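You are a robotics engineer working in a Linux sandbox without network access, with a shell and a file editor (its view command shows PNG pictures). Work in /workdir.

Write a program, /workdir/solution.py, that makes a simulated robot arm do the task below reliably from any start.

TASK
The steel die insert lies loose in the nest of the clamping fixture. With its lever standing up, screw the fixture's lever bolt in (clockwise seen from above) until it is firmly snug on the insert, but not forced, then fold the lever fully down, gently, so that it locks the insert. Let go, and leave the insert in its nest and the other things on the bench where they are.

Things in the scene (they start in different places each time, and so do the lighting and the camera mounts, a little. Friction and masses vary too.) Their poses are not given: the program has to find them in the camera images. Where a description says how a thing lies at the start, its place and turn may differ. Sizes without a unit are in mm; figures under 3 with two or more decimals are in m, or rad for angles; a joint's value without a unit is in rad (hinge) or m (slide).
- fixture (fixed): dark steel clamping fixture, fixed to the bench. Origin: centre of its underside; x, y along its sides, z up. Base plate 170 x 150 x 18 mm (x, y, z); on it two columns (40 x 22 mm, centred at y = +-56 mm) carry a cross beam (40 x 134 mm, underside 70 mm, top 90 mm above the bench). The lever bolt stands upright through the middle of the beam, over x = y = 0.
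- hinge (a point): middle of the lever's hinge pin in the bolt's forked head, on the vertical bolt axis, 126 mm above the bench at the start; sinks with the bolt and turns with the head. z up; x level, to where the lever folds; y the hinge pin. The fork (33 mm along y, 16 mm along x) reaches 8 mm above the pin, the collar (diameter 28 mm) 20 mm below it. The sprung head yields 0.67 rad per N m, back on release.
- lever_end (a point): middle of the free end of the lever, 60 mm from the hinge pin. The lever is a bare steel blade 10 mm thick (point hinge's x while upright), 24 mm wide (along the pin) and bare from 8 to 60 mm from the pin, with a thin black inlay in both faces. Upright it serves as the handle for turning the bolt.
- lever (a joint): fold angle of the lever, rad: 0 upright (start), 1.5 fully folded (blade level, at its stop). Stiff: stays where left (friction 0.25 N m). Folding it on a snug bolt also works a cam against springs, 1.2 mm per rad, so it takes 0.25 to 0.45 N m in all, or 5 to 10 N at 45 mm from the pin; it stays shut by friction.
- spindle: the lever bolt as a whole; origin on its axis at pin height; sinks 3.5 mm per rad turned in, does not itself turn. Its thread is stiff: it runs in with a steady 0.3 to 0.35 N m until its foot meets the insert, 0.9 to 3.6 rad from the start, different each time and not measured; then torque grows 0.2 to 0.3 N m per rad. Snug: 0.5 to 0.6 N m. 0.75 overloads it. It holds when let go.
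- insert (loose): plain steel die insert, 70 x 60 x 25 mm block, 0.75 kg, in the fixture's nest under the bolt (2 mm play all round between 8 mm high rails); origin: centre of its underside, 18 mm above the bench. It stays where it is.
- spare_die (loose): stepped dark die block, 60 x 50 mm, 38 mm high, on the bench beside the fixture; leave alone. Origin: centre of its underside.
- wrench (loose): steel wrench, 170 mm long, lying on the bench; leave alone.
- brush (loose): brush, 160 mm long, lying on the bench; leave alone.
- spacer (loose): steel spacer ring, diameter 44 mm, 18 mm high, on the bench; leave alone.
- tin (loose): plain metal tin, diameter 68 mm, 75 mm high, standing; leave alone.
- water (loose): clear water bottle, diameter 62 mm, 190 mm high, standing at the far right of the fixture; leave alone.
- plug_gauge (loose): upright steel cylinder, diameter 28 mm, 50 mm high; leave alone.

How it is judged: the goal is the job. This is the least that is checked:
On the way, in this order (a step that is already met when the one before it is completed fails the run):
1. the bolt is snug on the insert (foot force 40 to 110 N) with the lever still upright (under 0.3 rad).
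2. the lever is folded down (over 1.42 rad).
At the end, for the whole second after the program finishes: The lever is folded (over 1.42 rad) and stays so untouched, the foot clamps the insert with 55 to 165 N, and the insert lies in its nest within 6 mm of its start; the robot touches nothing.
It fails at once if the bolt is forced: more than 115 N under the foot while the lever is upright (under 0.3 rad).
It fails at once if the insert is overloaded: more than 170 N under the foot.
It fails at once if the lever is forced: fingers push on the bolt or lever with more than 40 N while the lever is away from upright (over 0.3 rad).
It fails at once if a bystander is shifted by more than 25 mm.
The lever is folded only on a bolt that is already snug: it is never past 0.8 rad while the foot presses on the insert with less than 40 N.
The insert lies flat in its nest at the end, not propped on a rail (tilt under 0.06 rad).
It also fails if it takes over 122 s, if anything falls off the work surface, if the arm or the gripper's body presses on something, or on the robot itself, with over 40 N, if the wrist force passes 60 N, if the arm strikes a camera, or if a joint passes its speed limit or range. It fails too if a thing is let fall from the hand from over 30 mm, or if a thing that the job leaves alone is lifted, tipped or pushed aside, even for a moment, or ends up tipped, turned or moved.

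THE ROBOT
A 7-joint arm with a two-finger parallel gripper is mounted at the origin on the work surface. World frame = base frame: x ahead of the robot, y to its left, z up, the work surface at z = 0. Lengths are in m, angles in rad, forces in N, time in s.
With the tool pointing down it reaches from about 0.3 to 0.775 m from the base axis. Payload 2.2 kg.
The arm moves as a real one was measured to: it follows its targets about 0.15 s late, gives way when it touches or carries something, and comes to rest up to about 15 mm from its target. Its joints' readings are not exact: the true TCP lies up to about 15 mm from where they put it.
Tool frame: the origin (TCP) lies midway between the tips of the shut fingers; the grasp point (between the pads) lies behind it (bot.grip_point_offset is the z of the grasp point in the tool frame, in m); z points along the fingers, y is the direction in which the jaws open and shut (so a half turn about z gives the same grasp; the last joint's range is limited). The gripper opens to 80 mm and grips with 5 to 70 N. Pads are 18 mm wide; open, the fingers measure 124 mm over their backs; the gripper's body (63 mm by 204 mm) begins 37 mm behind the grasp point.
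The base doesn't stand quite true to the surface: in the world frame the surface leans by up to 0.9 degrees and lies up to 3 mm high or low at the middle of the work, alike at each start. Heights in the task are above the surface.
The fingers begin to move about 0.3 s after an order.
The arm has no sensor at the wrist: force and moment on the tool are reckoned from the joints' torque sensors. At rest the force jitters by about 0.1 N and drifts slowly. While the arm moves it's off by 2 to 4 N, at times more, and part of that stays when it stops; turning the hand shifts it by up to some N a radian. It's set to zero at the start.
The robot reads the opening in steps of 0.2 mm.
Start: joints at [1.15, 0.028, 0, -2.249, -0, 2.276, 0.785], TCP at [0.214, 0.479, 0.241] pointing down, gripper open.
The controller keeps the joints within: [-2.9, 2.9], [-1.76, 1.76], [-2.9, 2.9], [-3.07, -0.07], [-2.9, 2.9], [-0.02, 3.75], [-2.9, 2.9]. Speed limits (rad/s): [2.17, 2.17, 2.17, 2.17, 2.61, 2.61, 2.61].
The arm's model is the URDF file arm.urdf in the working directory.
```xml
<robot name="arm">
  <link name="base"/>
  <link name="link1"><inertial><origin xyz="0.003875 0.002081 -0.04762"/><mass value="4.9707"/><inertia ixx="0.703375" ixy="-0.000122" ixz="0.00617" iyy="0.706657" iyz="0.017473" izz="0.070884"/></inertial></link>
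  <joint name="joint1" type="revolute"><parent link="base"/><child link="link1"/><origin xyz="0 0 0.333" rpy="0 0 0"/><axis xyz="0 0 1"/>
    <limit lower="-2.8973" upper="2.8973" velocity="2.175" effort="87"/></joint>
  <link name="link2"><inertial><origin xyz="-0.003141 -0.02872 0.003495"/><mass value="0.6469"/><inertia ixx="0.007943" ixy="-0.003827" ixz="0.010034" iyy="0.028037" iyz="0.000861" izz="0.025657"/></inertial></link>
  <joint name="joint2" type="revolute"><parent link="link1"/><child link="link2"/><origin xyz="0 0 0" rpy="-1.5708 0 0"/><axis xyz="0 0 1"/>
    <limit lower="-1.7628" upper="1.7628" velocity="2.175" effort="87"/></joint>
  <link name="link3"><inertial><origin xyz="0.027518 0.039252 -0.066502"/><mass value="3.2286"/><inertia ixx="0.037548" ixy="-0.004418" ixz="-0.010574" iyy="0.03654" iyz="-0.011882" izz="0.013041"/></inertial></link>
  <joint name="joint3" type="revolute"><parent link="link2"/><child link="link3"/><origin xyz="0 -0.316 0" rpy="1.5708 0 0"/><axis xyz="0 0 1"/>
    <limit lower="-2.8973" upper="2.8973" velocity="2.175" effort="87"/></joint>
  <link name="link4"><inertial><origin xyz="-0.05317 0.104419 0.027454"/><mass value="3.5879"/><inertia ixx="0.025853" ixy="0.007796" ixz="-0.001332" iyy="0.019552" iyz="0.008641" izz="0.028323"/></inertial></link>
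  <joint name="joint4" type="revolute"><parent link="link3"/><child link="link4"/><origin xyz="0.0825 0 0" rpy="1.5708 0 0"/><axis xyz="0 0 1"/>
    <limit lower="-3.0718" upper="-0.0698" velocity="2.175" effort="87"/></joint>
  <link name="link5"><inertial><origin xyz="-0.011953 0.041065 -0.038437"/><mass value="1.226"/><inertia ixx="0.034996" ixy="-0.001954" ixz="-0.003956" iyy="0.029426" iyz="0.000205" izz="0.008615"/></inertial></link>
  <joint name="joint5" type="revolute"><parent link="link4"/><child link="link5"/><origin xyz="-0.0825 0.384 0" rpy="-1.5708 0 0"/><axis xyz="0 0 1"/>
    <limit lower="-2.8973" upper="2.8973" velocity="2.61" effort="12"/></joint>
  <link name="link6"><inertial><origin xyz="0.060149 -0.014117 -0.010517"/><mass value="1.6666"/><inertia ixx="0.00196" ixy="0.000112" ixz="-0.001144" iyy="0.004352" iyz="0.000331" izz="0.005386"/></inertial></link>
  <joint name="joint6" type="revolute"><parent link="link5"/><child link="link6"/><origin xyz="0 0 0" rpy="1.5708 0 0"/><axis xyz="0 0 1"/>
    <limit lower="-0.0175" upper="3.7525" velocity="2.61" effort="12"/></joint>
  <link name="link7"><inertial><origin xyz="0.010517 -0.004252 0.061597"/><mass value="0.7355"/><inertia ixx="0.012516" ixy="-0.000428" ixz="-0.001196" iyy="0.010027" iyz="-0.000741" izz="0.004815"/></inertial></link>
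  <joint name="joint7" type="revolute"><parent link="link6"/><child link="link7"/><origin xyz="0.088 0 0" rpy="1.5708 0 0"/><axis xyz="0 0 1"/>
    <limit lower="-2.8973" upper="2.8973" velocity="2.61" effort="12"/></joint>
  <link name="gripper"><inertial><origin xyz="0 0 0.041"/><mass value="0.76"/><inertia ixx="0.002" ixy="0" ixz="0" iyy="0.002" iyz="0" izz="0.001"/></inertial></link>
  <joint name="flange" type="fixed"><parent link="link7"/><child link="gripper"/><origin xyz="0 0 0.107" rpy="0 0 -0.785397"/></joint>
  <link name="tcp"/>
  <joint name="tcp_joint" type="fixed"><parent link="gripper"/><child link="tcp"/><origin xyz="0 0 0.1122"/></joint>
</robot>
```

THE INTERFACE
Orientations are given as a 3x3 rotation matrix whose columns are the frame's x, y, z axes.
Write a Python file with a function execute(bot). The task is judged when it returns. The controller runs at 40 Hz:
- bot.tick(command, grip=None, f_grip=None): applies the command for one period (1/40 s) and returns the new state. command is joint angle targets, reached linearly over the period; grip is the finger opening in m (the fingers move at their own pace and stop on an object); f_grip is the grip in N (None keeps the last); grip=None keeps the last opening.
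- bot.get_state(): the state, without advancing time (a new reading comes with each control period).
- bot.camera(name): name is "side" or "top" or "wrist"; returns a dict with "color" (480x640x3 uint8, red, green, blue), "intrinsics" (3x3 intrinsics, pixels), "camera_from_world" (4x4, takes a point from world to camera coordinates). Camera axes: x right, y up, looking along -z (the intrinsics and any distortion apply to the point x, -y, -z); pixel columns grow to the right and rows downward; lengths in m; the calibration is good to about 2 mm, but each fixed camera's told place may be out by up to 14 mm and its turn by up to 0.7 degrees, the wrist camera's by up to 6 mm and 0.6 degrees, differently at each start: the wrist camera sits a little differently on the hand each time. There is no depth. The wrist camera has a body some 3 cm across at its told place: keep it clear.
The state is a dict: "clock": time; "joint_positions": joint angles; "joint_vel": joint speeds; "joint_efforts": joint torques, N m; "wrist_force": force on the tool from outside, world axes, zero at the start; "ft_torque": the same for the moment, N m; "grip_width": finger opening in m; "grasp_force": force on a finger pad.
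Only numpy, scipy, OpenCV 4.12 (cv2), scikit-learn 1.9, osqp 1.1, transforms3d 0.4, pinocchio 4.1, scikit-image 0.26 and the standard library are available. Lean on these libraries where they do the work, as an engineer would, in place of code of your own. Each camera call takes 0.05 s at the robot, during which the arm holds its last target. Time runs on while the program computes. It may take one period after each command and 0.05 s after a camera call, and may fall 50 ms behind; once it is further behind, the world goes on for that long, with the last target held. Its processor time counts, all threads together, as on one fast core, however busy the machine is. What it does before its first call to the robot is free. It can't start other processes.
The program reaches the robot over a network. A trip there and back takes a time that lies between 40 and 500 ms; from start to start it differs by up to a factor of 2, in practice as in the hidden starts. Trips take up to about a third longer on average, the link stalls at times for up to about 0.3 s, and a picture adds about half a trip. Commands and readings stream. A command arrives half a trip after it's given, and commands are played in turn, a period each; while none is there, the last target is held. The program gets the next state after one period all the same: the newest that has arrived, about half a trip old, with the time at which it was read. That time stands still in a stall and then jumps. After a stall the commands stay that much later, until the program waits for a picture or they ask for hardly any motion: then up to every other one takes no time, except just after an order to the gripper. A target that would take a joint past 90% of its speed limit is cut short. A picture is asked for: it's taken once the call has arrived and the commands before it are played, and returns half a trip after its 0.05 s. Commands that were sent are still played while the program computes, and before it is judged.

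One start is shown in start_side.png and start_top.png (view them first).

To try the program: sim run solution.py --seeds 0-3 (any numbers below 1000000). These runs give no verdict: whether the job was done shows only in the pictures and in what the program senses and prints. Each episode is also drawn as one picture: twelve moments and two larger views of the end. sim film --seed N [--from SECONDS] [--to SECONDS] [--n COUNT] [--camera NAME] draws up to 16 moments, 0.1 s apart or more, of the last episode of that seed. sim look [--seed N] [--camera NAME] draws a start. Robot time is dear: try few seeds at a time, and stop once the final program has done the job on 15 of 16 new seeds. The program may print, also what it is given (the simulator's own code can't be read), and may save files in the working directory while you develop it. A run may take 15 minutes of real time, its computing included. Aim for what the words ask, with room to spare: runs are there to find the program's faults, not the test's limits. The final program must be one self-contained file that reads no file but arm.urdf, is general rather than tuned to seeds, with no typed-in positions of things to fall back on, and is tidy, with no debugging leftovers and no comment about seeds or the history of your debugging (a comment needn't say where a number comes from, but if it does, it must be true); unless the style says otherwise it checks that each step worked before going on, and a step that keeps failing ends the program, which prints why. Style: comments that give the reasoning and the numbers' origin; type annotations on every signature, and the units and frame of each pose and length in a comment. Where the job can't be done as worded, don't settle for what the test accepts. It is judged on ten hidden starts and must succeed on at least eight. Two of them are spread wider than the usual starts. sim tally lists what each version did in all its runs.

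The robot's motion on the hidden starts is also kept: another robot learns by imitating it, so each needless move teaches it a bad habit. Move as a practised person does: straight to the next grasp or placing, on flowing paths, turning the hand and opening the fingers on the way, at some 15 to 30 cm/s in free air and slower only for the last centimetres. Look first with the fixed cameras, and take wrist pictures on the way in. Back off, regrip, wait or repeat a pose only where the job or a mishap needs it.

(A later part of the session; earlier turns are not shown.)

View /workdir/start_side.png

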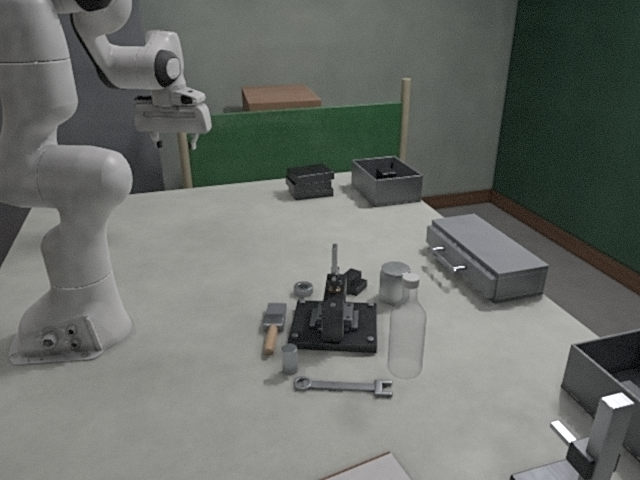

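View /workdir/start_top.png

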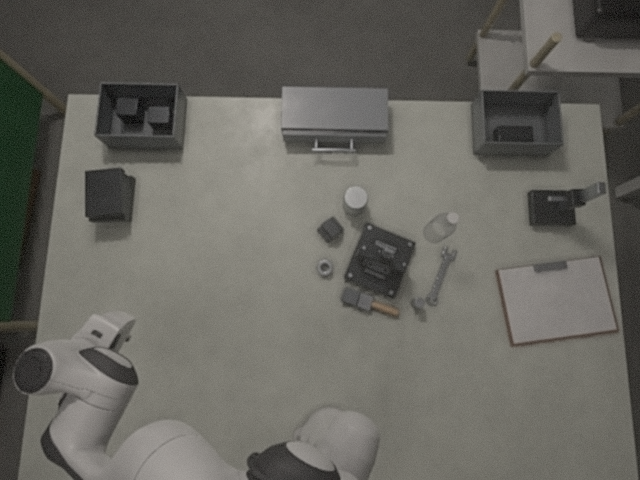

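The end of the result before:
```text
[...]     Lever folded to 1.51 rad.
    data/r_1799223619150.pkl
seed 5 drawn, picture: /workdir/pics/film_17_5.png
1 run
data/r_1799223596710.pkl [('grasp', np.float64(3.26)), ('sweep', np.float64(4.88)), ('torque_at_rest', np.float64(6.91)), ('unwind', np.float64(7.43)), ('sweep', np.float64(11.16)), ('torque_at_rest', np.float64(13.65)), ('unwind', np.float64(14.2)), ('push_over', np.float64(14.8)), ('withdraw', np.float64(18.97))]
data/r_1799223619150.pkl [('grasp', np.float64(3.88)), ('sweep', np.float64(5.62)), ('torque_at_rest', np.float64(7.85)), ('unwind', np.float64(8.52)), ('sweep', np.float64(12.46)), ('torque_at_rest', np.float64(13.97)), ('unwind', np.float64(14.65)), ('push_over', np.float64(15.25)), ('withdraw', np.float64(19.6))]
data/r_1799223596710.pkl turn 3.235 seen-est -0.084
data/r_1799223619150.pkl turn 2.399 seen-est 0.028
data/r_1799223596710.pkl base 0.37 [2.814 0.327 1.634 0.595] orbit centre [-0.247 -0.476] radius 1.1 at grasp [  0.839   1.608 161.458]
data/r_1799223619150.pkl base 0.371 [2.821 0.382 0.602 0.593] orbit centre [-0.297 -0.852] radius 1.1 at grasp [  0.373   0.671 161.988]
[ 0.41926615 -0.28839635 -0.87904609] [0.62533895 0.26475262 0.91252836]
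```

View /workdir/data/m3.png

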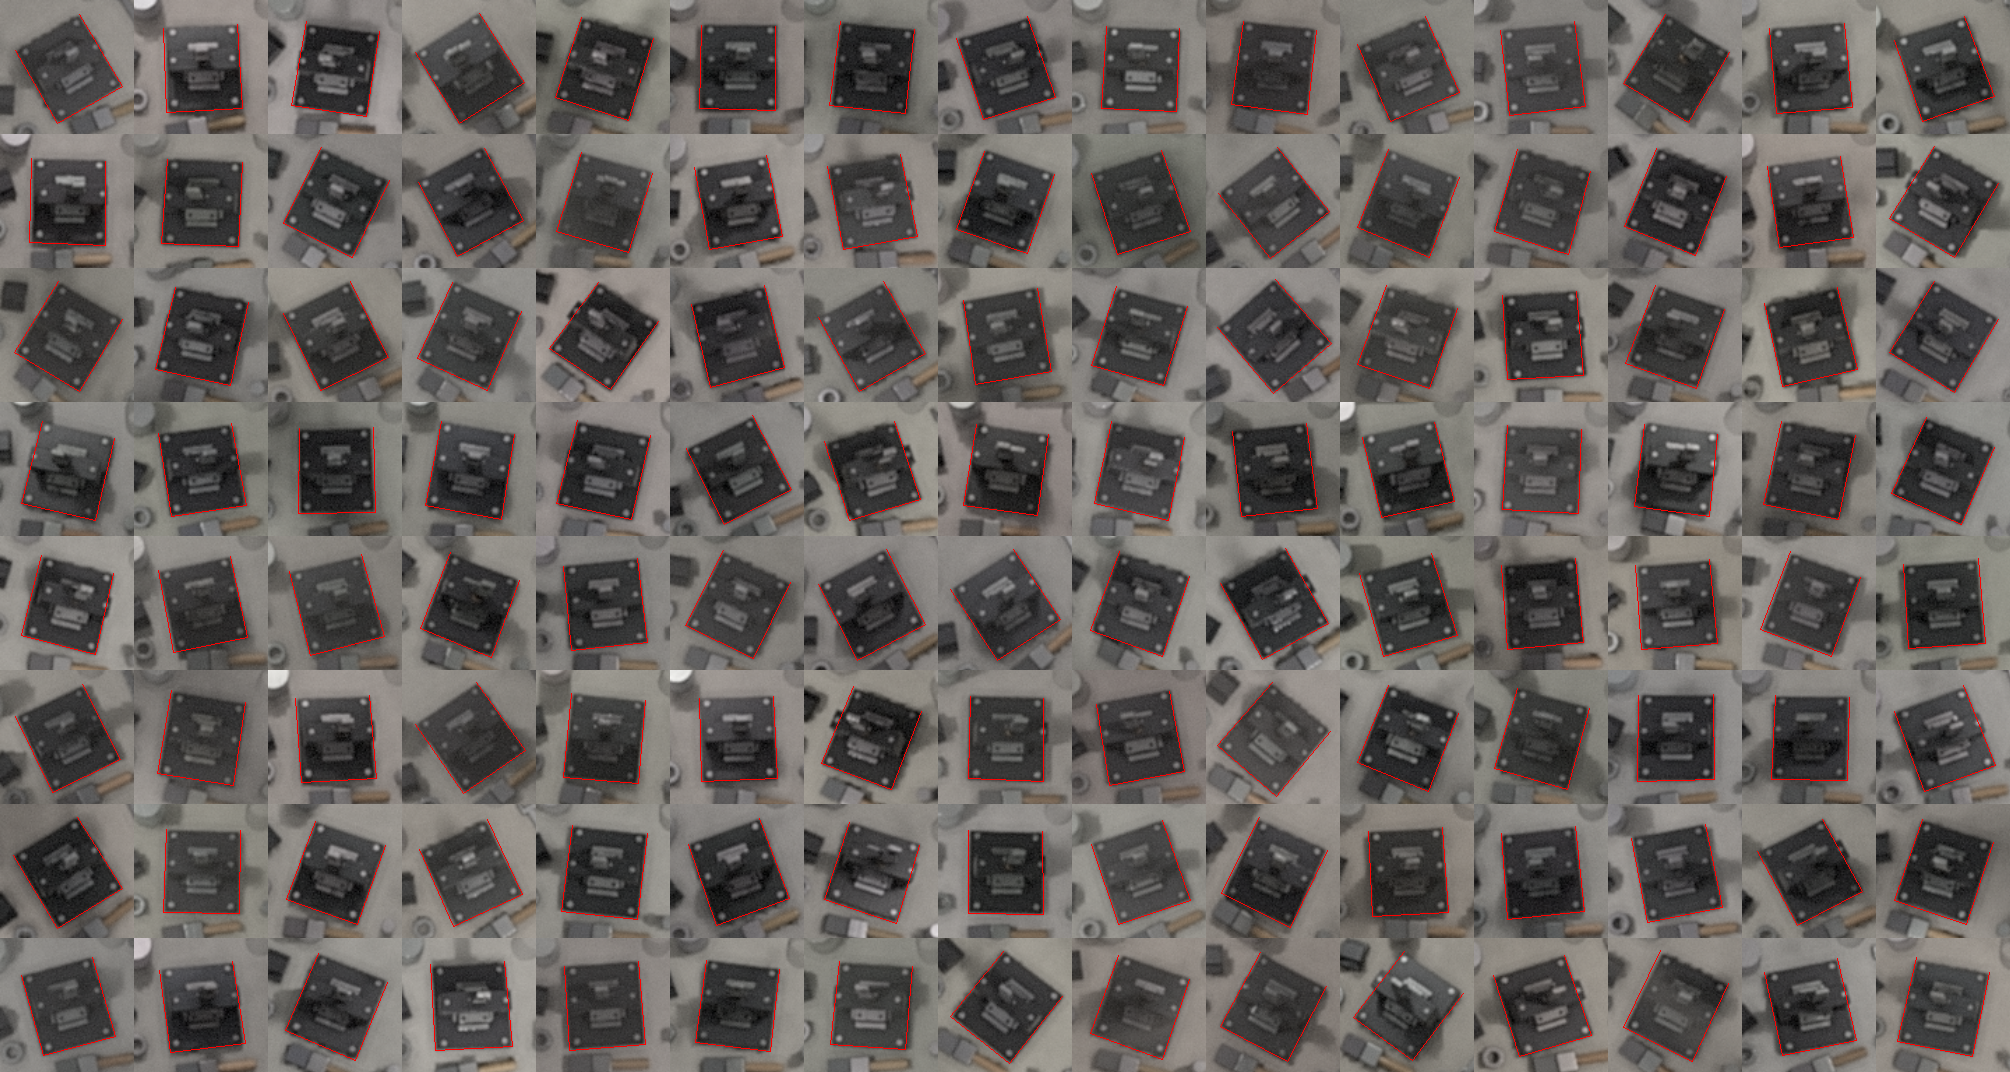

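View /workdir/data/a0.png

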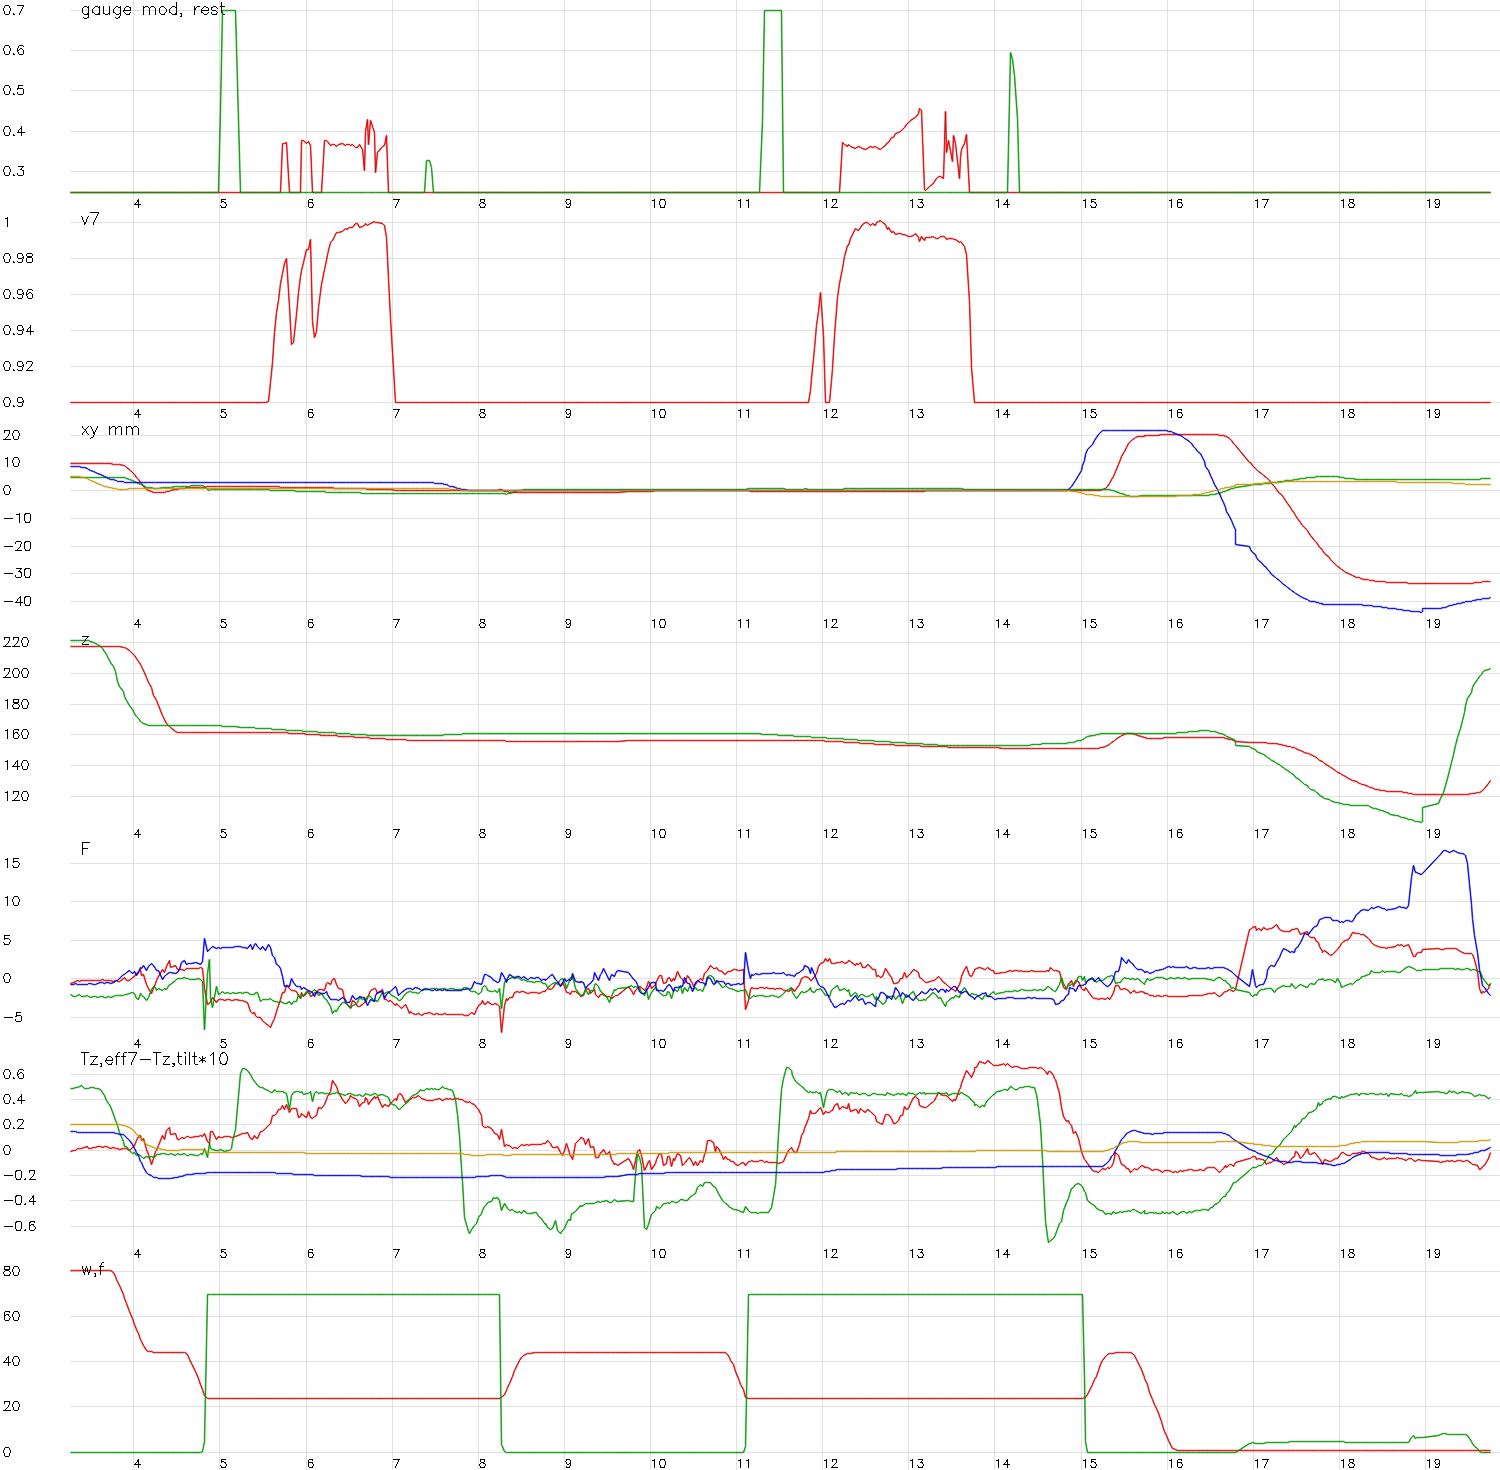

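```bash
cd /workdir; cat solution.py; awk 'length>100{print FILENAME": "FNR}' solution.py
```

```text
"""Screw the fixture's lever bolt in until it is snug, then fold the lever down.

1. The top camera finds the fixture to a few centimetres. One wrist picture on the way in
   gives its pose relative to the fingertips to about a millimetre.
2. The hand grips the upright blade by its two narrow edges. That grip starts joint 7 near
   one end of its range, so one sweep nearly always does the whole turn.
3. The bolt's torque is read from how far joint 7 trails its target. The reckoned wrist moment
   drifts by up to 0.4 N m as the hand turns, four times the width of the snug window.
4. The hand lets the sprung head unwind and pushes the lever over with its shut fingertips.
   A push, unlike a pinch, needs no friction and adds no squeeze to the load on the lever.

Units are m, rad, s, N and N m; pixels are (column, row). "World" is the base frame as the
joint readings give it. A "transform" is a 4x4 matrix. A hand "pose" is a 6-vector in the world:
TCP x, y, z, the heading of the tool's x axis (not wrapped, so it keeps count of joint 7's
turns), and the x, y parts of the rotation vector that leans the hand from straight down.
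"""
from collections.abc import Callable
from dataclasses import dataclass
from typing import Any

import cv2
import numpy as np
import pinocchio as pin
from scipy.ndimage import map_coordinates
from scipy.optimize import least_squares

Array = np.ndarray
Picture = dict[str, Array]
State = dict[str, Any]

# Fixture and lever. Lengths in m, in the fixture's frame, from the task unless noted.
PLATE_HALF = (0.085, 0.075)
PLATE_TOP = 0.018
PIN_HEIGHT = 0.126
BLADE_WIDTH = 0.024
BLADE_HALF_THICKNESS = 0.005
LEAD = 0.0035  # m of sinking per rad
TWIST = 0.67 + 0.14  # rad per N m: the sprung head, plus the blade in the pads as seen in pictures
FREE_RUN = 0.9  # rad; the foot meets the insert no sooner
FOLDED = 1.5  # rad
# Bright screw heads on plate and beam: x, y, z of the top face and radius, from wrist pictures.
SCREWS = np.array([[0.072, 0.060, 0.024, 0.0060], [0.072, -0.060, 0.024, 0.0060],
                   [-0.072, 0.060, 0.024, 0.0060], [-0.072, -0.060, 0.024, 0.0060],
                   [0.0, 0.056, 0.094, 0.0047], [0.0, -0.056, 0.094, 0.0047]])

# Torques on the bolt in N m, from the task.
RUNNING_TORQUE = 0.325  # middle of 0.3 to 0.35
SNUG_TORQUE = 0.56  # within 0.5 to 0.6
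SNUG_LEAST = 0.52  # below this the bolt gets a further turn
SNUG_MOST = 0.68  # short of the 0.75 that overloads the bolt
TORQUE_SLOPE = 0.21  # per rad of the hand: 0.25 per rad of the bolt, in series with the head
LONGEST_TURN = 5.4  # rad of the bolt; the task's figures add up to 4.9 at worst

# The arm's servo acts as a spring on each joint plus a spring on the tool. Of these values,
# those that act on joint 7 were checked against its logged efforts; the rest only size the push.
PERIOD = 1 / 40  # s
JOINT_STIFFNESS = np.diag([40.0, 30.0, 50.0, 25.0, 35.0, 25.0, 10.0])  # N m per rad
TOOL_STIFFNESS = np.diag([750.0, 750.0, 750.0, 15.0, 15.0, 15.0])  # N per m, N m per rad
WRIST_STIFFNESS = 25.0  # N m per rad at joint 7: both springs together
WRIST_FRICTION = 0.595  # N m in that spring to turn clockwise, from logs in free air
WRIST_DAMPING = 3.02  # N m per rad/s, from the same logs
TURNING_DRAG = 0.02  # N m by which logged loads are higher when turning than once stopped
CLOCK_STEP = 1 / 120  # s; the logged delays of the link come in whole steps of this
WRIST_LIMIT = 2.86  # rad; joint 7's range is 2.9

# Hand. The corners are the inner tip corners of the open black pads, on the camera's side,
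# in the tool frame (m), calibrated from wrist pictures taken while turning the hand.
PAD_CORNERS = np.array([[0.006, -0.0406, -0.0005], [0.006, 0.0406, -0.0005]])
TIP_HALF_WIDTH = 0.008  # m, along the tool's x
CLEAR_OPENING = 0.044  # m; 10 mm to spare on each side of the blade
TURN_GRIP = 70.0  # N; the most there is, as the pads hold only the blade's 10 mm edges
LIGHT_GRIP = 10.0  # N

# Motion.
LOOK_HEIGHT = 0.23  # m, TCP above the bench: 44 mm over the lever, with all screws in view
GRASP_HEIGHT = 0.040  # m, TCP above the pin: the 18 mm pads end just under the lever's end
SHORTFALL = 0.003  # m towards its base that the arm stops short, in logs of coming down
PUSH_RADIUS = 0.048  # m from the pin; 12 mm short of the lever's end
STANDOFF = -0.19  # rad of fold angle: 9 mm behind the blade, where the fingers can shut
FOLD_FORCE = 8.0  # N; folding takes 5 to 10
SEAT_FORCES = (18.0, 24.0)  # N, first and second try: over 10 N plus the arm's own friction
TRAVEL_SPEED = 0.28  # m/s
SWING_SPEED = 1.9  # rad/s of joint 7 in free air; its limit is 2.61
TURN_SPEED = 1.0  # rad/s; slow enough to stop in time despite the link's delay


class StepFailed(Exception):
    """A step could not be done; the message says why."""


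# ---------------------------------------------------------------------------- motion

def progress(duration: float, ramp: float) -> Array:
    """Share of a path done after each period: cruise between sine-shaped ramps (times in s)."""
    t = (np.arange(int(np.ceil(duration / PERIOD))) + 0.5) * PERIOD
    speed = np.sin(np.pi / 2 * np.clip(np.minimum(t, t[-1] + t[0] - t) / ramp, 0, 1)) ** 2
    return np.cumsum(speed) / speed.sum()


def curve(points: list[Array], duration: float, ramp: float) -> Array:
    """Poses, one per period, along the Bezier curve with these control poses (times in s)."""
    share = progress(duration, ramp)[:, None]
    while len(points) > 1:
        points = [a + share * (b - a) for a, b in zip(points, points[1:])]
    return points[0]


def turned(pose: Array, angle: float) -> Array:
    """The pose with the hand turned clockwise, seen from above, by the angle (rad)."""
    return pose - [0, 0, 0, angle, 0, 0]


class Arm:
    """Streams hand poses to the robot and keeps its newest state."""

    def __init__(self, bot: Any) -> None:
        self.model = pin.buildModelFromUrdf("arm.urdf")
        self.data = self.model.createData()
        self.tcp = self.model.getFrameId("tcp")
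        self.bot = bot
        self.state: State = bot.get_state()
        self.joints = np.array(self.state["joint_positions"])  # rad, for the commanded pose
        hand = self.hand()
        self.pose = np.r_[hand[:3, 3], np.arctan2(hand[1, 0], hand[0, 0]), 0.0, 0.0]
        self.push = np.zeros(3)  # N, world; the force the hand is commanded to exert

    def forward(self, joints: Array) -> Array:
        """World-from-tool transform at these joint angles."""
        pin.framesForwardKinematics(self.model, self.data, joints)
        return self.data.oMf[self.tcp].homogeneous.copy()

    def hand(self) -> Array:
        """World-from-tool transform as last read."""
        return self.forward(self.state["joint_positions"])

    def jacobian(self, joints: Array) -> Array:
        """Jacobian of the TCP, in world axes."""
        return pin.computeFrameJacobian(self.model, self.data, joints, self.tcp,
                                        pin.LOCAL_WORLD_ALIGNED)

    def stiffness(self) -> Array:
        """The servo's 7x7 stiffness (N m per rad) at the commanded pose."""
        jacobian = self.jacobian(self.joints)
        return JOINT_STIFFNESS + jacobian.T @ TOOL_STIFFNESS @ jacobian

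    def solve(self, pose: Array, joints: Array) -> Array:
        """Joint angles for a pose close to that of the given ones; joint 3 keeps the elbow up."""
        rotation = pin.exp3(np.r_[pose[4:], 0.0]) @ pin.rpy.rpyToMatrix(np.pi, 0.0, pose[3])
        joints, free = joints.copy(), [0, 1, 3, 4, 5, 6]
        for _ in range(20):
            hand = self.forward(joints)
            error = np.r_[pose[:3] - hand[:3, 3], pin.log3(rotation @ hand[:3, :3].T)]
            if np.abs(error).max() < 1e-6:
                return joints
            joints[free] += np.linalg.solve(self.jacobian(joints)[:, free], error)
        raise StepFailed(f"the point {pose[:3].round(3)} is out of reach")

    def wrist_angle(self, pose: Array) -> float:
        """Joint 7 (rad) at a pose; with the tool down it takes up the heading less the bearing."""
        bearing = np.arctan2(pose[1], pose[0]) - np.arctan2(self.pose[1], self.pose[0])
        return float(self.joints[6] + bearing - (pose[3] - self.pose[3]))

    def step(self, pose: Array, grip: float | None = None, f_grip: float | None = None) -> None:
        """Command a pose for one period, the target set beyond it by what the push takes."""
        self.pose, self.joints = pose, self.solve(pose, self.joints)
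        lead = np.linalg.solve(self.stiffness(), self.jacobian(self.joints)[:3].T @ self.push)
        self.state = self.bot.tick(self.joints + lead, grip=grip, f_grip=f_grip)

    def follow(self, poses: Array, grip: float | None = None, f_grip: float | None = None,
               early: float = np.inf) -> None:
        """Run through poses as any push fades; order grip (m), f_grip (N) early s before the end."""
        for index, pose in enumerate(poses):
            left = len(poses) - 1 - index
            self.push = self.push * left / (left + 1)
            self.step(pose, *((grip, f_grip) if left * PERIOD <= early else ()))

    def hold(self, timeout: float, until: Callable[[State], bool] | None = None) -> bool:
        """Keep the pose until the state passes the test; False once the timeout (s) is over."""
        for _ in range(round(timeout / PERIOD)):
            if until is not None and until(self.state):
                return True
            self.step(self.pose)
        return False

    def look(self, camera: str) -> Picture:
        """Take a picture and bring the state up to date with it."""
        picture = self.bot.camera(camera)
        self.state = self.bot.get_state()
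        return picture

    def wrist_load(self) -> float:
        """Torque (N m) against a clockwise turn, were the newest target the one being played."""
        spring = self.stiffness()[6] @ (self.joints - self.state["joint_positions"])
        return float(spring - WRIST_FRICTION - WRIST_DAMPING * self.state["joint_vel"][6])


# ---------------------------------------------------------------------------- vision

def project(intrinsics: Array, camera_from: Array, points: Array) -> Array:
    """Pixels of points (..., 3; m), given the transform from their frame to the camera's."""
    rays = (points @ camera_from[:3, :3].T + camera_from[:3, 3]) * [1, -1, -1] @ intrinsics.T
    return rays[..., :2] / rays[..., 2:]


def transform(motion: Array) -> Array:
    """Transform from a shift (m) followed by a rotation vector (rad)."""
    return pin.SE3(pin.exp3(motion[3:]), motion[:3]).homogeneous


def grey(picture: Picture) -> Array:
    """The picture's brightness, 0 to 255."""
    return cv2.cvtColor(picture["color"], cv2.COLOR_RGB2GRAY).astype(np.float32)


def log_grey(picture: Picture) -> Array:
    """Log brightness, in which contrast does not depend on the light; the 15 tames dark noise."""
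    return np.log(grey(picture) + 15)


def find_plate(picture: Picture) -> Array:
    """Rough world-from-fixture transform: the dark 170 x 150 mm outline in the top picture."""
    cell, size = 0.005, 320  # m and count of the cells of a square map centred on the base
    image = cv2.GaussianBlur(log_grey(picture), (0, 0), 0.7)
    cells = (np.indices((size, size))[::-1] - size // 2) * cell  # x, y in the map's frame, m
    reachable = (np.hypot(*cells) > 0.3) & (np.hypot(*cells) < 0.775)
    corners = np.float32([[0, 0], [size, 0], [size, size], [0, size]])
    half_x, half_y = (round(half / cell) for half in PLATE_HALF)
    across = np.float32([-1, 0, 1])

    def match(heading: float) -> tuple[float, float, float, float]:
        """Best score of the outline at this heading (rad), its world x, y (m), and the heading."""
        frame = transform(np.array([0, 0, PLATE_TOP, 0, 0, heading]))
        pixels = project(picture["intrinsics"], picture["camera_from_world"] @ frame,
                         np.c_[(corners - size // 2) * cell, np.zeros(4)])
        plan = cv2.warpPerspective(image, cv2.getPerspectiveTransform(np.float32(pixels), corners),
                                   (size, size), borderMode=cv2.BORDER_REPLICATE)
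        rise_x = cv2.blur(cv2.filter2D(plan, -1, across[None]), (1, 2 * half_y - 1))
        rise_y = cv2.blur(cv2.filter2D(plan, -1, across[:, None]), (2 * half_x - 1, 1))
        sides = [np.roll(rise_x, -half_x, 1), -np.roll(rise_x, half_x, 1),
                 np.roll(rise_y, -half_y, 0), -np.roll(rise_y, half_y, 0)]
        # The geometric mean asks for all four sides, which bins and bench edges don't have.
        x, y = np.tensordot(frame[:2, :2], cells, 1)
        score = np.prod(np.maximum(sides, 0), axis=0) * (reachable & (x > 0))
        return score.max() ** 0.25, x.flat[score.argmax()], y.flat[score.argmax()], heading

    coarse = max(map(match, np.arange(-np.pi / 2, np.pi / 2, 0.07)))[3]
    contrast, plate_x, plate_y, heading = max(map(match, coarse + np.arange(-2, 3) * 0.02))
    if contrast < 0.15:  # the plate scores about 0.55, and half of that under glare
        raise StepFailed("the fixture is not to be seen in the top picture")
    # The plate looks the same after a half turn: take the x axis that leads away from the robot.
    bearing = np.arctan2(plate_y, plate_x)
    heading -= np.pi * np.round((heading - bearing) / np.pi)
    return transform(np.array([plate_x, plate_y, 0, 0, 0, heading]))


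def true_camera(picture: Picture, hand: Array) -> Array:
    """Camera-from-world transform of the wrist picture, shifted to fit the open fingertips.

    The told mount is up to 6 mm out. Whatever is then located through the shifted camera is
    right relative to the fingers, whatever the errors of mount and joint readings.
    """
    image, intrinsics, told = grey(picture), picture["intrinsics"], picture["camera_from_world"]
    corners = PAD_CORNERS @ hand[:3, :3].T + hand[:3, 3]
    # Contrast across the top edge and the inner edge of the right pad, corner in the middle.
    top, inner = np.zeros((2, 49, 49), np.float32)
    top[21:24, 27:45], top[25:28, 27:45] = 1 / 54, -1 / 54
    inner[25:37, 19:23], inner[25:37, 24:28] = 1 / 48, -1 / 48
    search = 35  # px; 6 mm and 0.6 degrees come to about 30
    seen = []
    for expected, mirror in zip(project(intrinsics, told, corners).round(), (-1, 1)):
        patch = cv2.getRectSubPix(image, (2 * (search + 24) + 1,) * 2, tuple(expected))
        a, b = (cv2.matchTemplate(patch, edge[:, ::mirror].copy(), cv2.TM_CCORR)
                for edge in (top, inner))
        seen.append(expected + cv2.minMaxLoc(np.minimum(a, b) + (a + b) / 2)[3] - search)

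    def shifted(shift: Array) -> Array:
        """The told transform with the camera moved by the shift (m, world)."""
        return told @ transform(np.r_[-shift, 0, 0, 0])

    fit = least_squares(lambda s: (project(intrinsics, shifted(s), corners) - seen).ravel(),
                        np.zeros(3))
    if np.linalg.norm(fit.x) > 0.011 or np.abs(fit.fun).max() > 6:
< truncated lines 283-319 >
...n shift and turn. The top camera and the joint readings may be 45 mm out together.
    level = np.arange(-0.052, 0.053, 0.004)
    shifts = np.stack(np.meshgrid(level, level, [-0.012, 0, 0.012]), axis=-1).reshape(-1, 1, 3)
    guesses = np.vstack([project(intrinsics, camera,
                                 screws @ pin.rpy.rpyToMatrix(0.0, 0.0, turn).T + shifts)
                         for turn in np.arange(-3, 4) * 0.04])
    votes = sum(map_coordinates(cv2.dilate(np.clip(contrast, 0, 0.3), np.ones((9, 9))),
                                guesses[:, index, ::-1].T, order=0)
                for index, contrast in enumerate(contrasts))

    smooth, found = cv2.GaussianBlur(image, (0, 0), 0.8), {}
    for index, guess in enumerate(guesses[votes.argmax()]):
        _, peak, _, place = cv2.minMaxLoc(cv2.getRectSubPix(contrasts[index], (29, 29), tuple(guess)))
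        if peak > 0.06:  # a screw scores about 0.5, but as little as 0.1 where the plate glares
            found[index] = disc_centre(smooth, guess + place - 14, radii[index])

    # The lever or glare may hide screws. The fewer are left, the better they have to fit.
    while len(found) >= 4:
        points, pixels = screws[list(found)], np.array(list(found.values()))
        fit = least_squares(
            lambda m: (project(intrinsics, camera @ transform(m), points) - pixels).ravel(),
            np.zeros(6), loss="soft_l1", x_scale=0.01)
        misses = np.linalg.norm(fit.fun.reshape(-1, 2), axis=1)
        if misses.max() < 0.5 * (len(found) - 3) and np.linalg.norm(fit.x[3:5]) < 0.07:
            return rough @ transform(fit.x)
        del found[list(found)[misses.argmax()]]
    return None


# ---------------------------------------------------------------------------- the job

@dataclass
class Bolt:
    """What is known of the lever bolt."""

    fixture: Array  # world-from-fixture transform
    turn: float = 0.0  # rad, screwed in so far
    torque: float = RUNNING_TORQUE  # N m that it takes to turn it further
    excess: float = 0.05  # N m that joint 7 feels beyond the bolt's torque; measured as it runs in

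    def hinge(self) -> Array:
        """World-from-hinge transform with the head relaxed.

        At the start the pin lies along the beam and the lever folds along the fixture's x.
        """
        return self.fixture @ transform(
            np.array([0, 0, PIN_HEIGHT - LEAD * self.turn, 0, 0, -self.turn]))

    def pose(self, ahead: float, up: float, heading: float) -> Array:
        """Hand pose in line with the bolt, the TCP at hinge x = ahead and z = up (m).

        The jaws open along the pin; of the headings that do so, the nearest to the given one.
        """
        hinge = self.hinge()
        own = np.arctan2(hinge[1, 0], hinge[0, 0])
        return np.r_[(hinge @ [ahead, 0, up, 1])[:3],
                     own + np.pi * np.round((heading - own) / np.pi), -hinge[1, 2], hinge[0, 2]]


def within_wrist_range(arm: Arm, pose: Array) -> Array:
    """The pose, turned clockwise as far as it takes to bring joint 7 into its range."""
    return turned(pose, max(0.0, -WRIST_LIMIT - arm.wrist_angle(pose)))


def approach(arm: Arm) -> Bolt:
    """Find the fixture, fly to above the lever with the hand wound back, and look closely."""
    rough = find_plate(arm.look("top"))
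    above = Bolt(rough).pose(0, LOOK_HEIGHT - PIN_HEIGHT, arm.pose[3])
    # Start as far anticlockwise as joint 7 allows, or all but: the pads forgive 0.05 rad.
    half_turns = np.floor((arm.wrist_angle(above) + WRIST_LIMIT + 0.05) / np.pi)
    above = within_wrist_range(arm, turned(above, -np.pi * half_turns))
    swing = abs(arm.wrist_angle(above) - arm.joints[6])
    cruise = max(np.linalg.norm(above[:3] - arm.pose[:3]) / TRAVEL_SPEED, swing / SWING_SPEED)
    # A slight arch keeps the fingers well over the 190 mm bottle.
    arch = (arm.pose + above) / 2 + [0, 0, 0.05, 0, 0, 0]
    arm.follow(curve([arm.pose, arch, above], cruise + 0.6, 0.6))
    # Should the lever or a glint hide screws, a view shifted by this (m, world) shows them.
    for shift in ([0, 0, 0], [-0.04, 0, 0.04], [0, 0.04, 0.07]):
        if any(shift):
            view = within_wrist_range(arm, above + np.r_[shift, 0, 0, 0])
            arm.follow(curve([arm.pose, view], 0.7, 0.35))
        arm.hold(0.15)  # the arm's lag
        picture = arm.look("wrist")
        fixture = fit_fixture(picture, arm.hand(), rough)
        if fixture is not None:
            return Bolt(fixture)
    raise StepFailed("the fixture's screw heads were not found in three wrist pictures")


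def holds_blade(state: State) -> bool:
    """Whether the fingers are shut on the blade's two edges."""
    return abs(state["grip_width"] - BLADE_WIDTH) < 0.003 and state["grasp_force"] > 20


def open_fingers(arm: Arm) -> None:
    """Open the fingers where the hand is, and see that they are clear of the blade."""
    arm.step(arm.pose, grip=CLEAR_OPENING)
    if not arm.hold(2.0, lambda state: state["grip_width"] > BLADE_WIDTH + 0.005):
        raise StepFailed("the fingers did not open")


def grip_at_end(arm: Arm, poses: Array) -> None:
    """Run through poses that end astride the blade, and grip it."""
    arm.follow(poses[:-6], grip=CLEAR_OPENING)
    arm.follow(poses[-6:], grip=0.0, f_grip=TURN_GRIP)  # ahead of time: the fingers start late
    if arm.hold(2.0, holds_blade):
        return
    open_fingers(arm)
    arm.step(arm.pose, grip=0.0)
    if not arm.hold(2.5, holds_blade):
        raise StepFailed("the fingers twice failed to get the blade by its edges")


def grasp(arm: Arm, bolt: Bolt) -> None:
    """Come down over the upright blade and grip it."""
    goal = within_wrist_range(arm, bolt.pose(0, GRASP_HEIGHT, arm.pose[3]))
    goal[:2] += SHORTFALL * goal[:2] / np.linalg.norm(goal[:2])
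    over = np.r_[goal[:2], arm.pose[2], goal[3:]]
    # On this curve the hand is over the blade before the fingertips are down to its end.
    grip_at_end(arm, curve([arm.pose, over, (over + goal) / 2, goal], 1.0, 0.45))


def sweep(arm: Arm, bolt: Bolt, wound: bool) -> None:
    """Turn clockwise until the bolt should be snug, or joint 7's range ends.

    wound says that the sprung head is still wound up from a sweep before. The goal is always
    where snug would be if the torque rose from the last reading on, so the hand stops in time
    however late or scarce the readings are. The stretch that is sure to run freely zeroes the
    gauge: what counts is the rise over the running torque, as that presses the foot down.

    While turning, the newest target is ahead of the one being played by an unknown number of
    clock steps. At a steady speed each step adds the same amount to the seeming load, so the
    load is known but for a multiple of that amount. As the load changes only slowly, the right
    multiple is the one that continues the readings so far.
    """
    quantum = WRIST_STIFFNESS * TURN_SPEED * CLOCK_STEP  # N m
    stride = TURN_SPEED * PERIOD  # rad
    ramp = stride * np.sin(np.linspace(0, np.pi / 2, 12)[1:-1]) ** 2  # rad per period

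    def snug_at(angle: float, load: float) -> float:
        """Joint 7's target (rad) for snug, should its load (N m) rise from this angle on."""
        snug = SNUG_TORQUE + bolt.excess
        trailing = (WRIST_FRICTION + snug) / WRIST_STIFFNESS
        return min(angle + (snug - load) / TORQUE_SLOPE + trailing, WRIST_LIMIT)

    def advance(angles: Array | list[float]) -> None:
        """Turn by each angle (rad) in one period, sinking with the thread."""
        for angle in angles:
            arm.step(turned(arm.pose, angle) - [0, 0, LEAD * angle, 0, 0, 0])

    readings = [max(bolt.torque, RUNNING_TORQUE) + bolt.excess] * 3  # N m, on joint 7
    # Joint 7's angle at the last reading; at first, where the bolt will begin to move.
    read_at = arm.state["joint_positions"][6] + (0.0 if wound else TWIST * bolt.torque)
    free_until = read_at + max(0.0, FREE_RUN - bolt.turn)
    goal = snug_at(free_until, readings[0])
    if goal - arm.joints[6] < 2 * ramp.sum():
        advance(np.diff(progress(0.5, 0.25), prepend=0) * (goal - arm.joints[6]))
        return
    advance(ramp)
    while arm.joints[6] + stride / 2 + ramp.sum() < goal:
        advance([stride])
        angle, speed = arm.state["joint_positions"][6], arm.state["joint_vel"][6]
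        if angle > read_at and abs(speed - TURN_SPEED) < 0.03:  # stalls upset the speed
            # Since the last reading the load has either stayed or risen: centre on halfway.
            lowest = np.median(readings[-3:]) + (TORQUE_SLOPE * (angle - read_at) - quantum) / 2
            lowest = max(lowest, RUNNING_TORQUE + bolt.excess - quantum / 3)  # never under running
            readings.append(lowest + (arm.wrist_load() - lowest) % quantum)
            read_at = angle
            if angle < free_until:
                bolt.excess = float(np.clip(np.median(readings) - RUNNING_TORQUE, 0.0, 0.1))
            else:
                goal = snug_at(angle - stride, np.median(readings[-3:]))
    advance(ramp[::-1])


def torque_at_rest(arm: Arm, bolt: Bolt) -> float:
    """Let joint 7 stop after a clockwise turn and read the bolt's torque (N m), free of delays."""

    def torque() -> float:
        """The bolt's torque (N m) by the newest state."""
        return arm.wrist_load() + TURNING_DRAG - bolt.excess

    # A stall of the link also stops the joint, short of its target: a high reading has to last.
    arm.hold(2.0, lambda state: abs(state["joint_vel"][6]) < 0.03 and torque() < SNUG_TORQUE + 0.06)
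    return torque()


def unwind(arm: Arm, bolt: Bolt) -> None:
    """Turn back until the sprung head is relaxed, so that it does not snap, and let go."""
    arm.follow(curve([arm.pose, bolt.pose(0, GRASP_HEIGHT, arm.pose[3])], 0.6, 0.3),
               grip=CLEAR_OPENING, early=0.2)


def tighten(arm: Arm, bolt: Bolt) -> None:
    """Screw the gripped bolt in until it is snug, and let go of it."""
    unturned = arm.pose[3]  # rad; the hand's heading with the bolt as it started
    wound = False
    for _ in range(10):
        sweep(arm, bolt, wound)
        wound, bolt.torque = True, torque_at_rest(arm, bolt)
        if not holds_blade(arm.state) or bolt.torque < RUNNING_TORQUE / 2:
            raise StepFailed("the blade slipped in the fingers")
        heading = arm.pose[3] + (WRIST_FRICTION + bolt.torque) / WRIST_STIFFNESS
        bolt.turn = unturned - heading - TWIST * bolt.torque
        print(f"Bolt turned in {bolt.turn:.2f} rad, torque {bolt.torque:.3f} N m.")
        if bolt.torque > SNUG_MOST:
            raise StepFailed("the bolt is jammed or too tight, so the lever is not to be folded")
        if bolt.torque >= SNUG_LEAST:
            unwind(arm, bolt)
            return
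        if bolt.turn > LONGEST_TURN:
            break
        if arm.joints[6] > WRIST_LIMIT - 0.03:
            # Out of range. The blade is the same after a half turn, and the open fingers clear it.
            unwind(arm, bolt)
            open_fingers(arm)
            grip_at_end(arm, curve([arm.pose, turned(arm.pose, -np.pi)],
                                   np.pi / SWING_SPEED + 0.4, 0.4))
            unturned, wound = unturned + np.pi, False
    raise StepFailed("the bolt does not come snug")


def lever_angle(arm: Arm, bolt: Bolt, side: int) -> float:
    """Fold angle (rad) towards side * hinge x of a lever that touches the fingertips' edge."""
    ahead, _, up, _ = np.linalg.solve(bolt.hinge(), arm.hand()[:, 3])
    edge = side * ahead + TIP_HALF_WIDTH
    return float(np.arctan2(edge, up) + np.arcsin(BLADE_HALF_THICKNESS / np.hypot(edge, up)))


def push_over(arm: Arm, bolt: Bolt, side: int) -> bool:
    """From astride the blade, fold it towards side * hinge x. False if it will not go that way."""

    def touching(angle: float) -> Array:
        """Pose with the fingertips' edge on the back of the blade at this fold angle (rad)."""
        sin, cos = np.sin(angle), np.cos(angle)
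        return bolt.pose(side * (PUSH_RADIUS * sin - BLADE_HALF_THICKNESS * cos - TIP_HALF_WIDTH),
                         PUSH_RADIUS * cos + BLADE_HALF_THICKNESS * sin, arm.pose[3])

    def lean(angle: float, force: float) -> None:
        """Push square on the blade at this fold angle (rad) with this force (N) for one period."""
        arm.push = bolt.hinge()[:3, :3] @ [side * np.cos(angle), 0, -np.sin(angle)] * force
        arm.step(touching(angle))

    arm.follow(curve([arm.pose, touching(STANDOFF)], 0.55, 0.27),
               grip=0.0, f_grip=LIGHT_GRIP, early=0.2)
    # The fingers get past the blade's width only if they have let go and are behind it.
    if not arm.hold(2.0, lambda state: state["grip_width"] < BLADE_WIDTH - 0.003):
        raise StepFailed("the fingers did not shut behind the lever")

    unloaded = np.array(arm.state["wrist_force"])
    for angle in STANDOFF + (FOLDED - STANDOFF) * progress(2.4, 0.7):
        lean(angle, np.interp(angle, [0, 0.4], [0, FOLD_FORCE]))
        load = np.linalg.norm(arm.state["wrist_force"] - unloaded)
        reached = lever_angle(arm, bolt, side)
        if load > 18 and reached < 0.15:  # against the stop that holds the lever upright
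            arm.follow(curve([arm.pose, touching(STANDOFF)], 0.5, 0.25))
            return False
        if load > 28:
            raise StepFailed(f"the lever is stuck at {reached:.2f} rad")

    # The last millimetres come from slowly raising the force, so the lever lands softly.
    for low, high in zip((FOLD_FORCE, *SEAT_FORCES), SEAT_FORCES):
        for share in progress(0.7, 0.1):
            lean(FOLDED, low + share * (high - low))
        if arm.hold(1.0, lambda _: lever_angle(arm, bolt, side) > FOLDED - 0.05):
            print(f"Lever folded to {lever_angle(arm, bolt, side):.2f} rad.")
            return True
    raise StepFailed(f"the lever goes no further than {lever_angle(arm, bolt, side):.2f} rad")


def fold(arm: Arm, bolt: Bolt) -> None:
    """Fold the lever. The head looks the same from both sides, so touch has the last word."""
    if not push_over(arm, bolt, 1):
        print("The lever does not fold that way; going to its other face.")
        open_fingers(arm)
        if not push_over(arm, bolt, -1):
            raise StepFailed("the lever folds neither way")


def withdraw(arm: Arm) -> None:
    """Lift the hand clear, letting go first if a failed step left the blade in it."""
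    if holds_blade(arm.state):
        arm.step(arm.pose, grip=CLEAR_OPENING)
        arm.hold(0.5)
    arm.follow(curve([arm.pose, arm.pose + [0, 0, 0.08, 0, 0, 0]], 0.8, 0.4))


def execute(bot: Any) -> None:
    """Do the job, or stop and say why not."""
    arm, bolt = Arm(bot), None
    try:
        bolt = approach(arm)
        grasp(arm, bolt)
        tighten(arm, bolt)
        fold(arm, bolt)
    except StepFailed as reason:
        print(f"Stopped: {reason}.")
    if bolt is not None:
        withdraw(arm)
solution.py: 171
solution.py: 331
```

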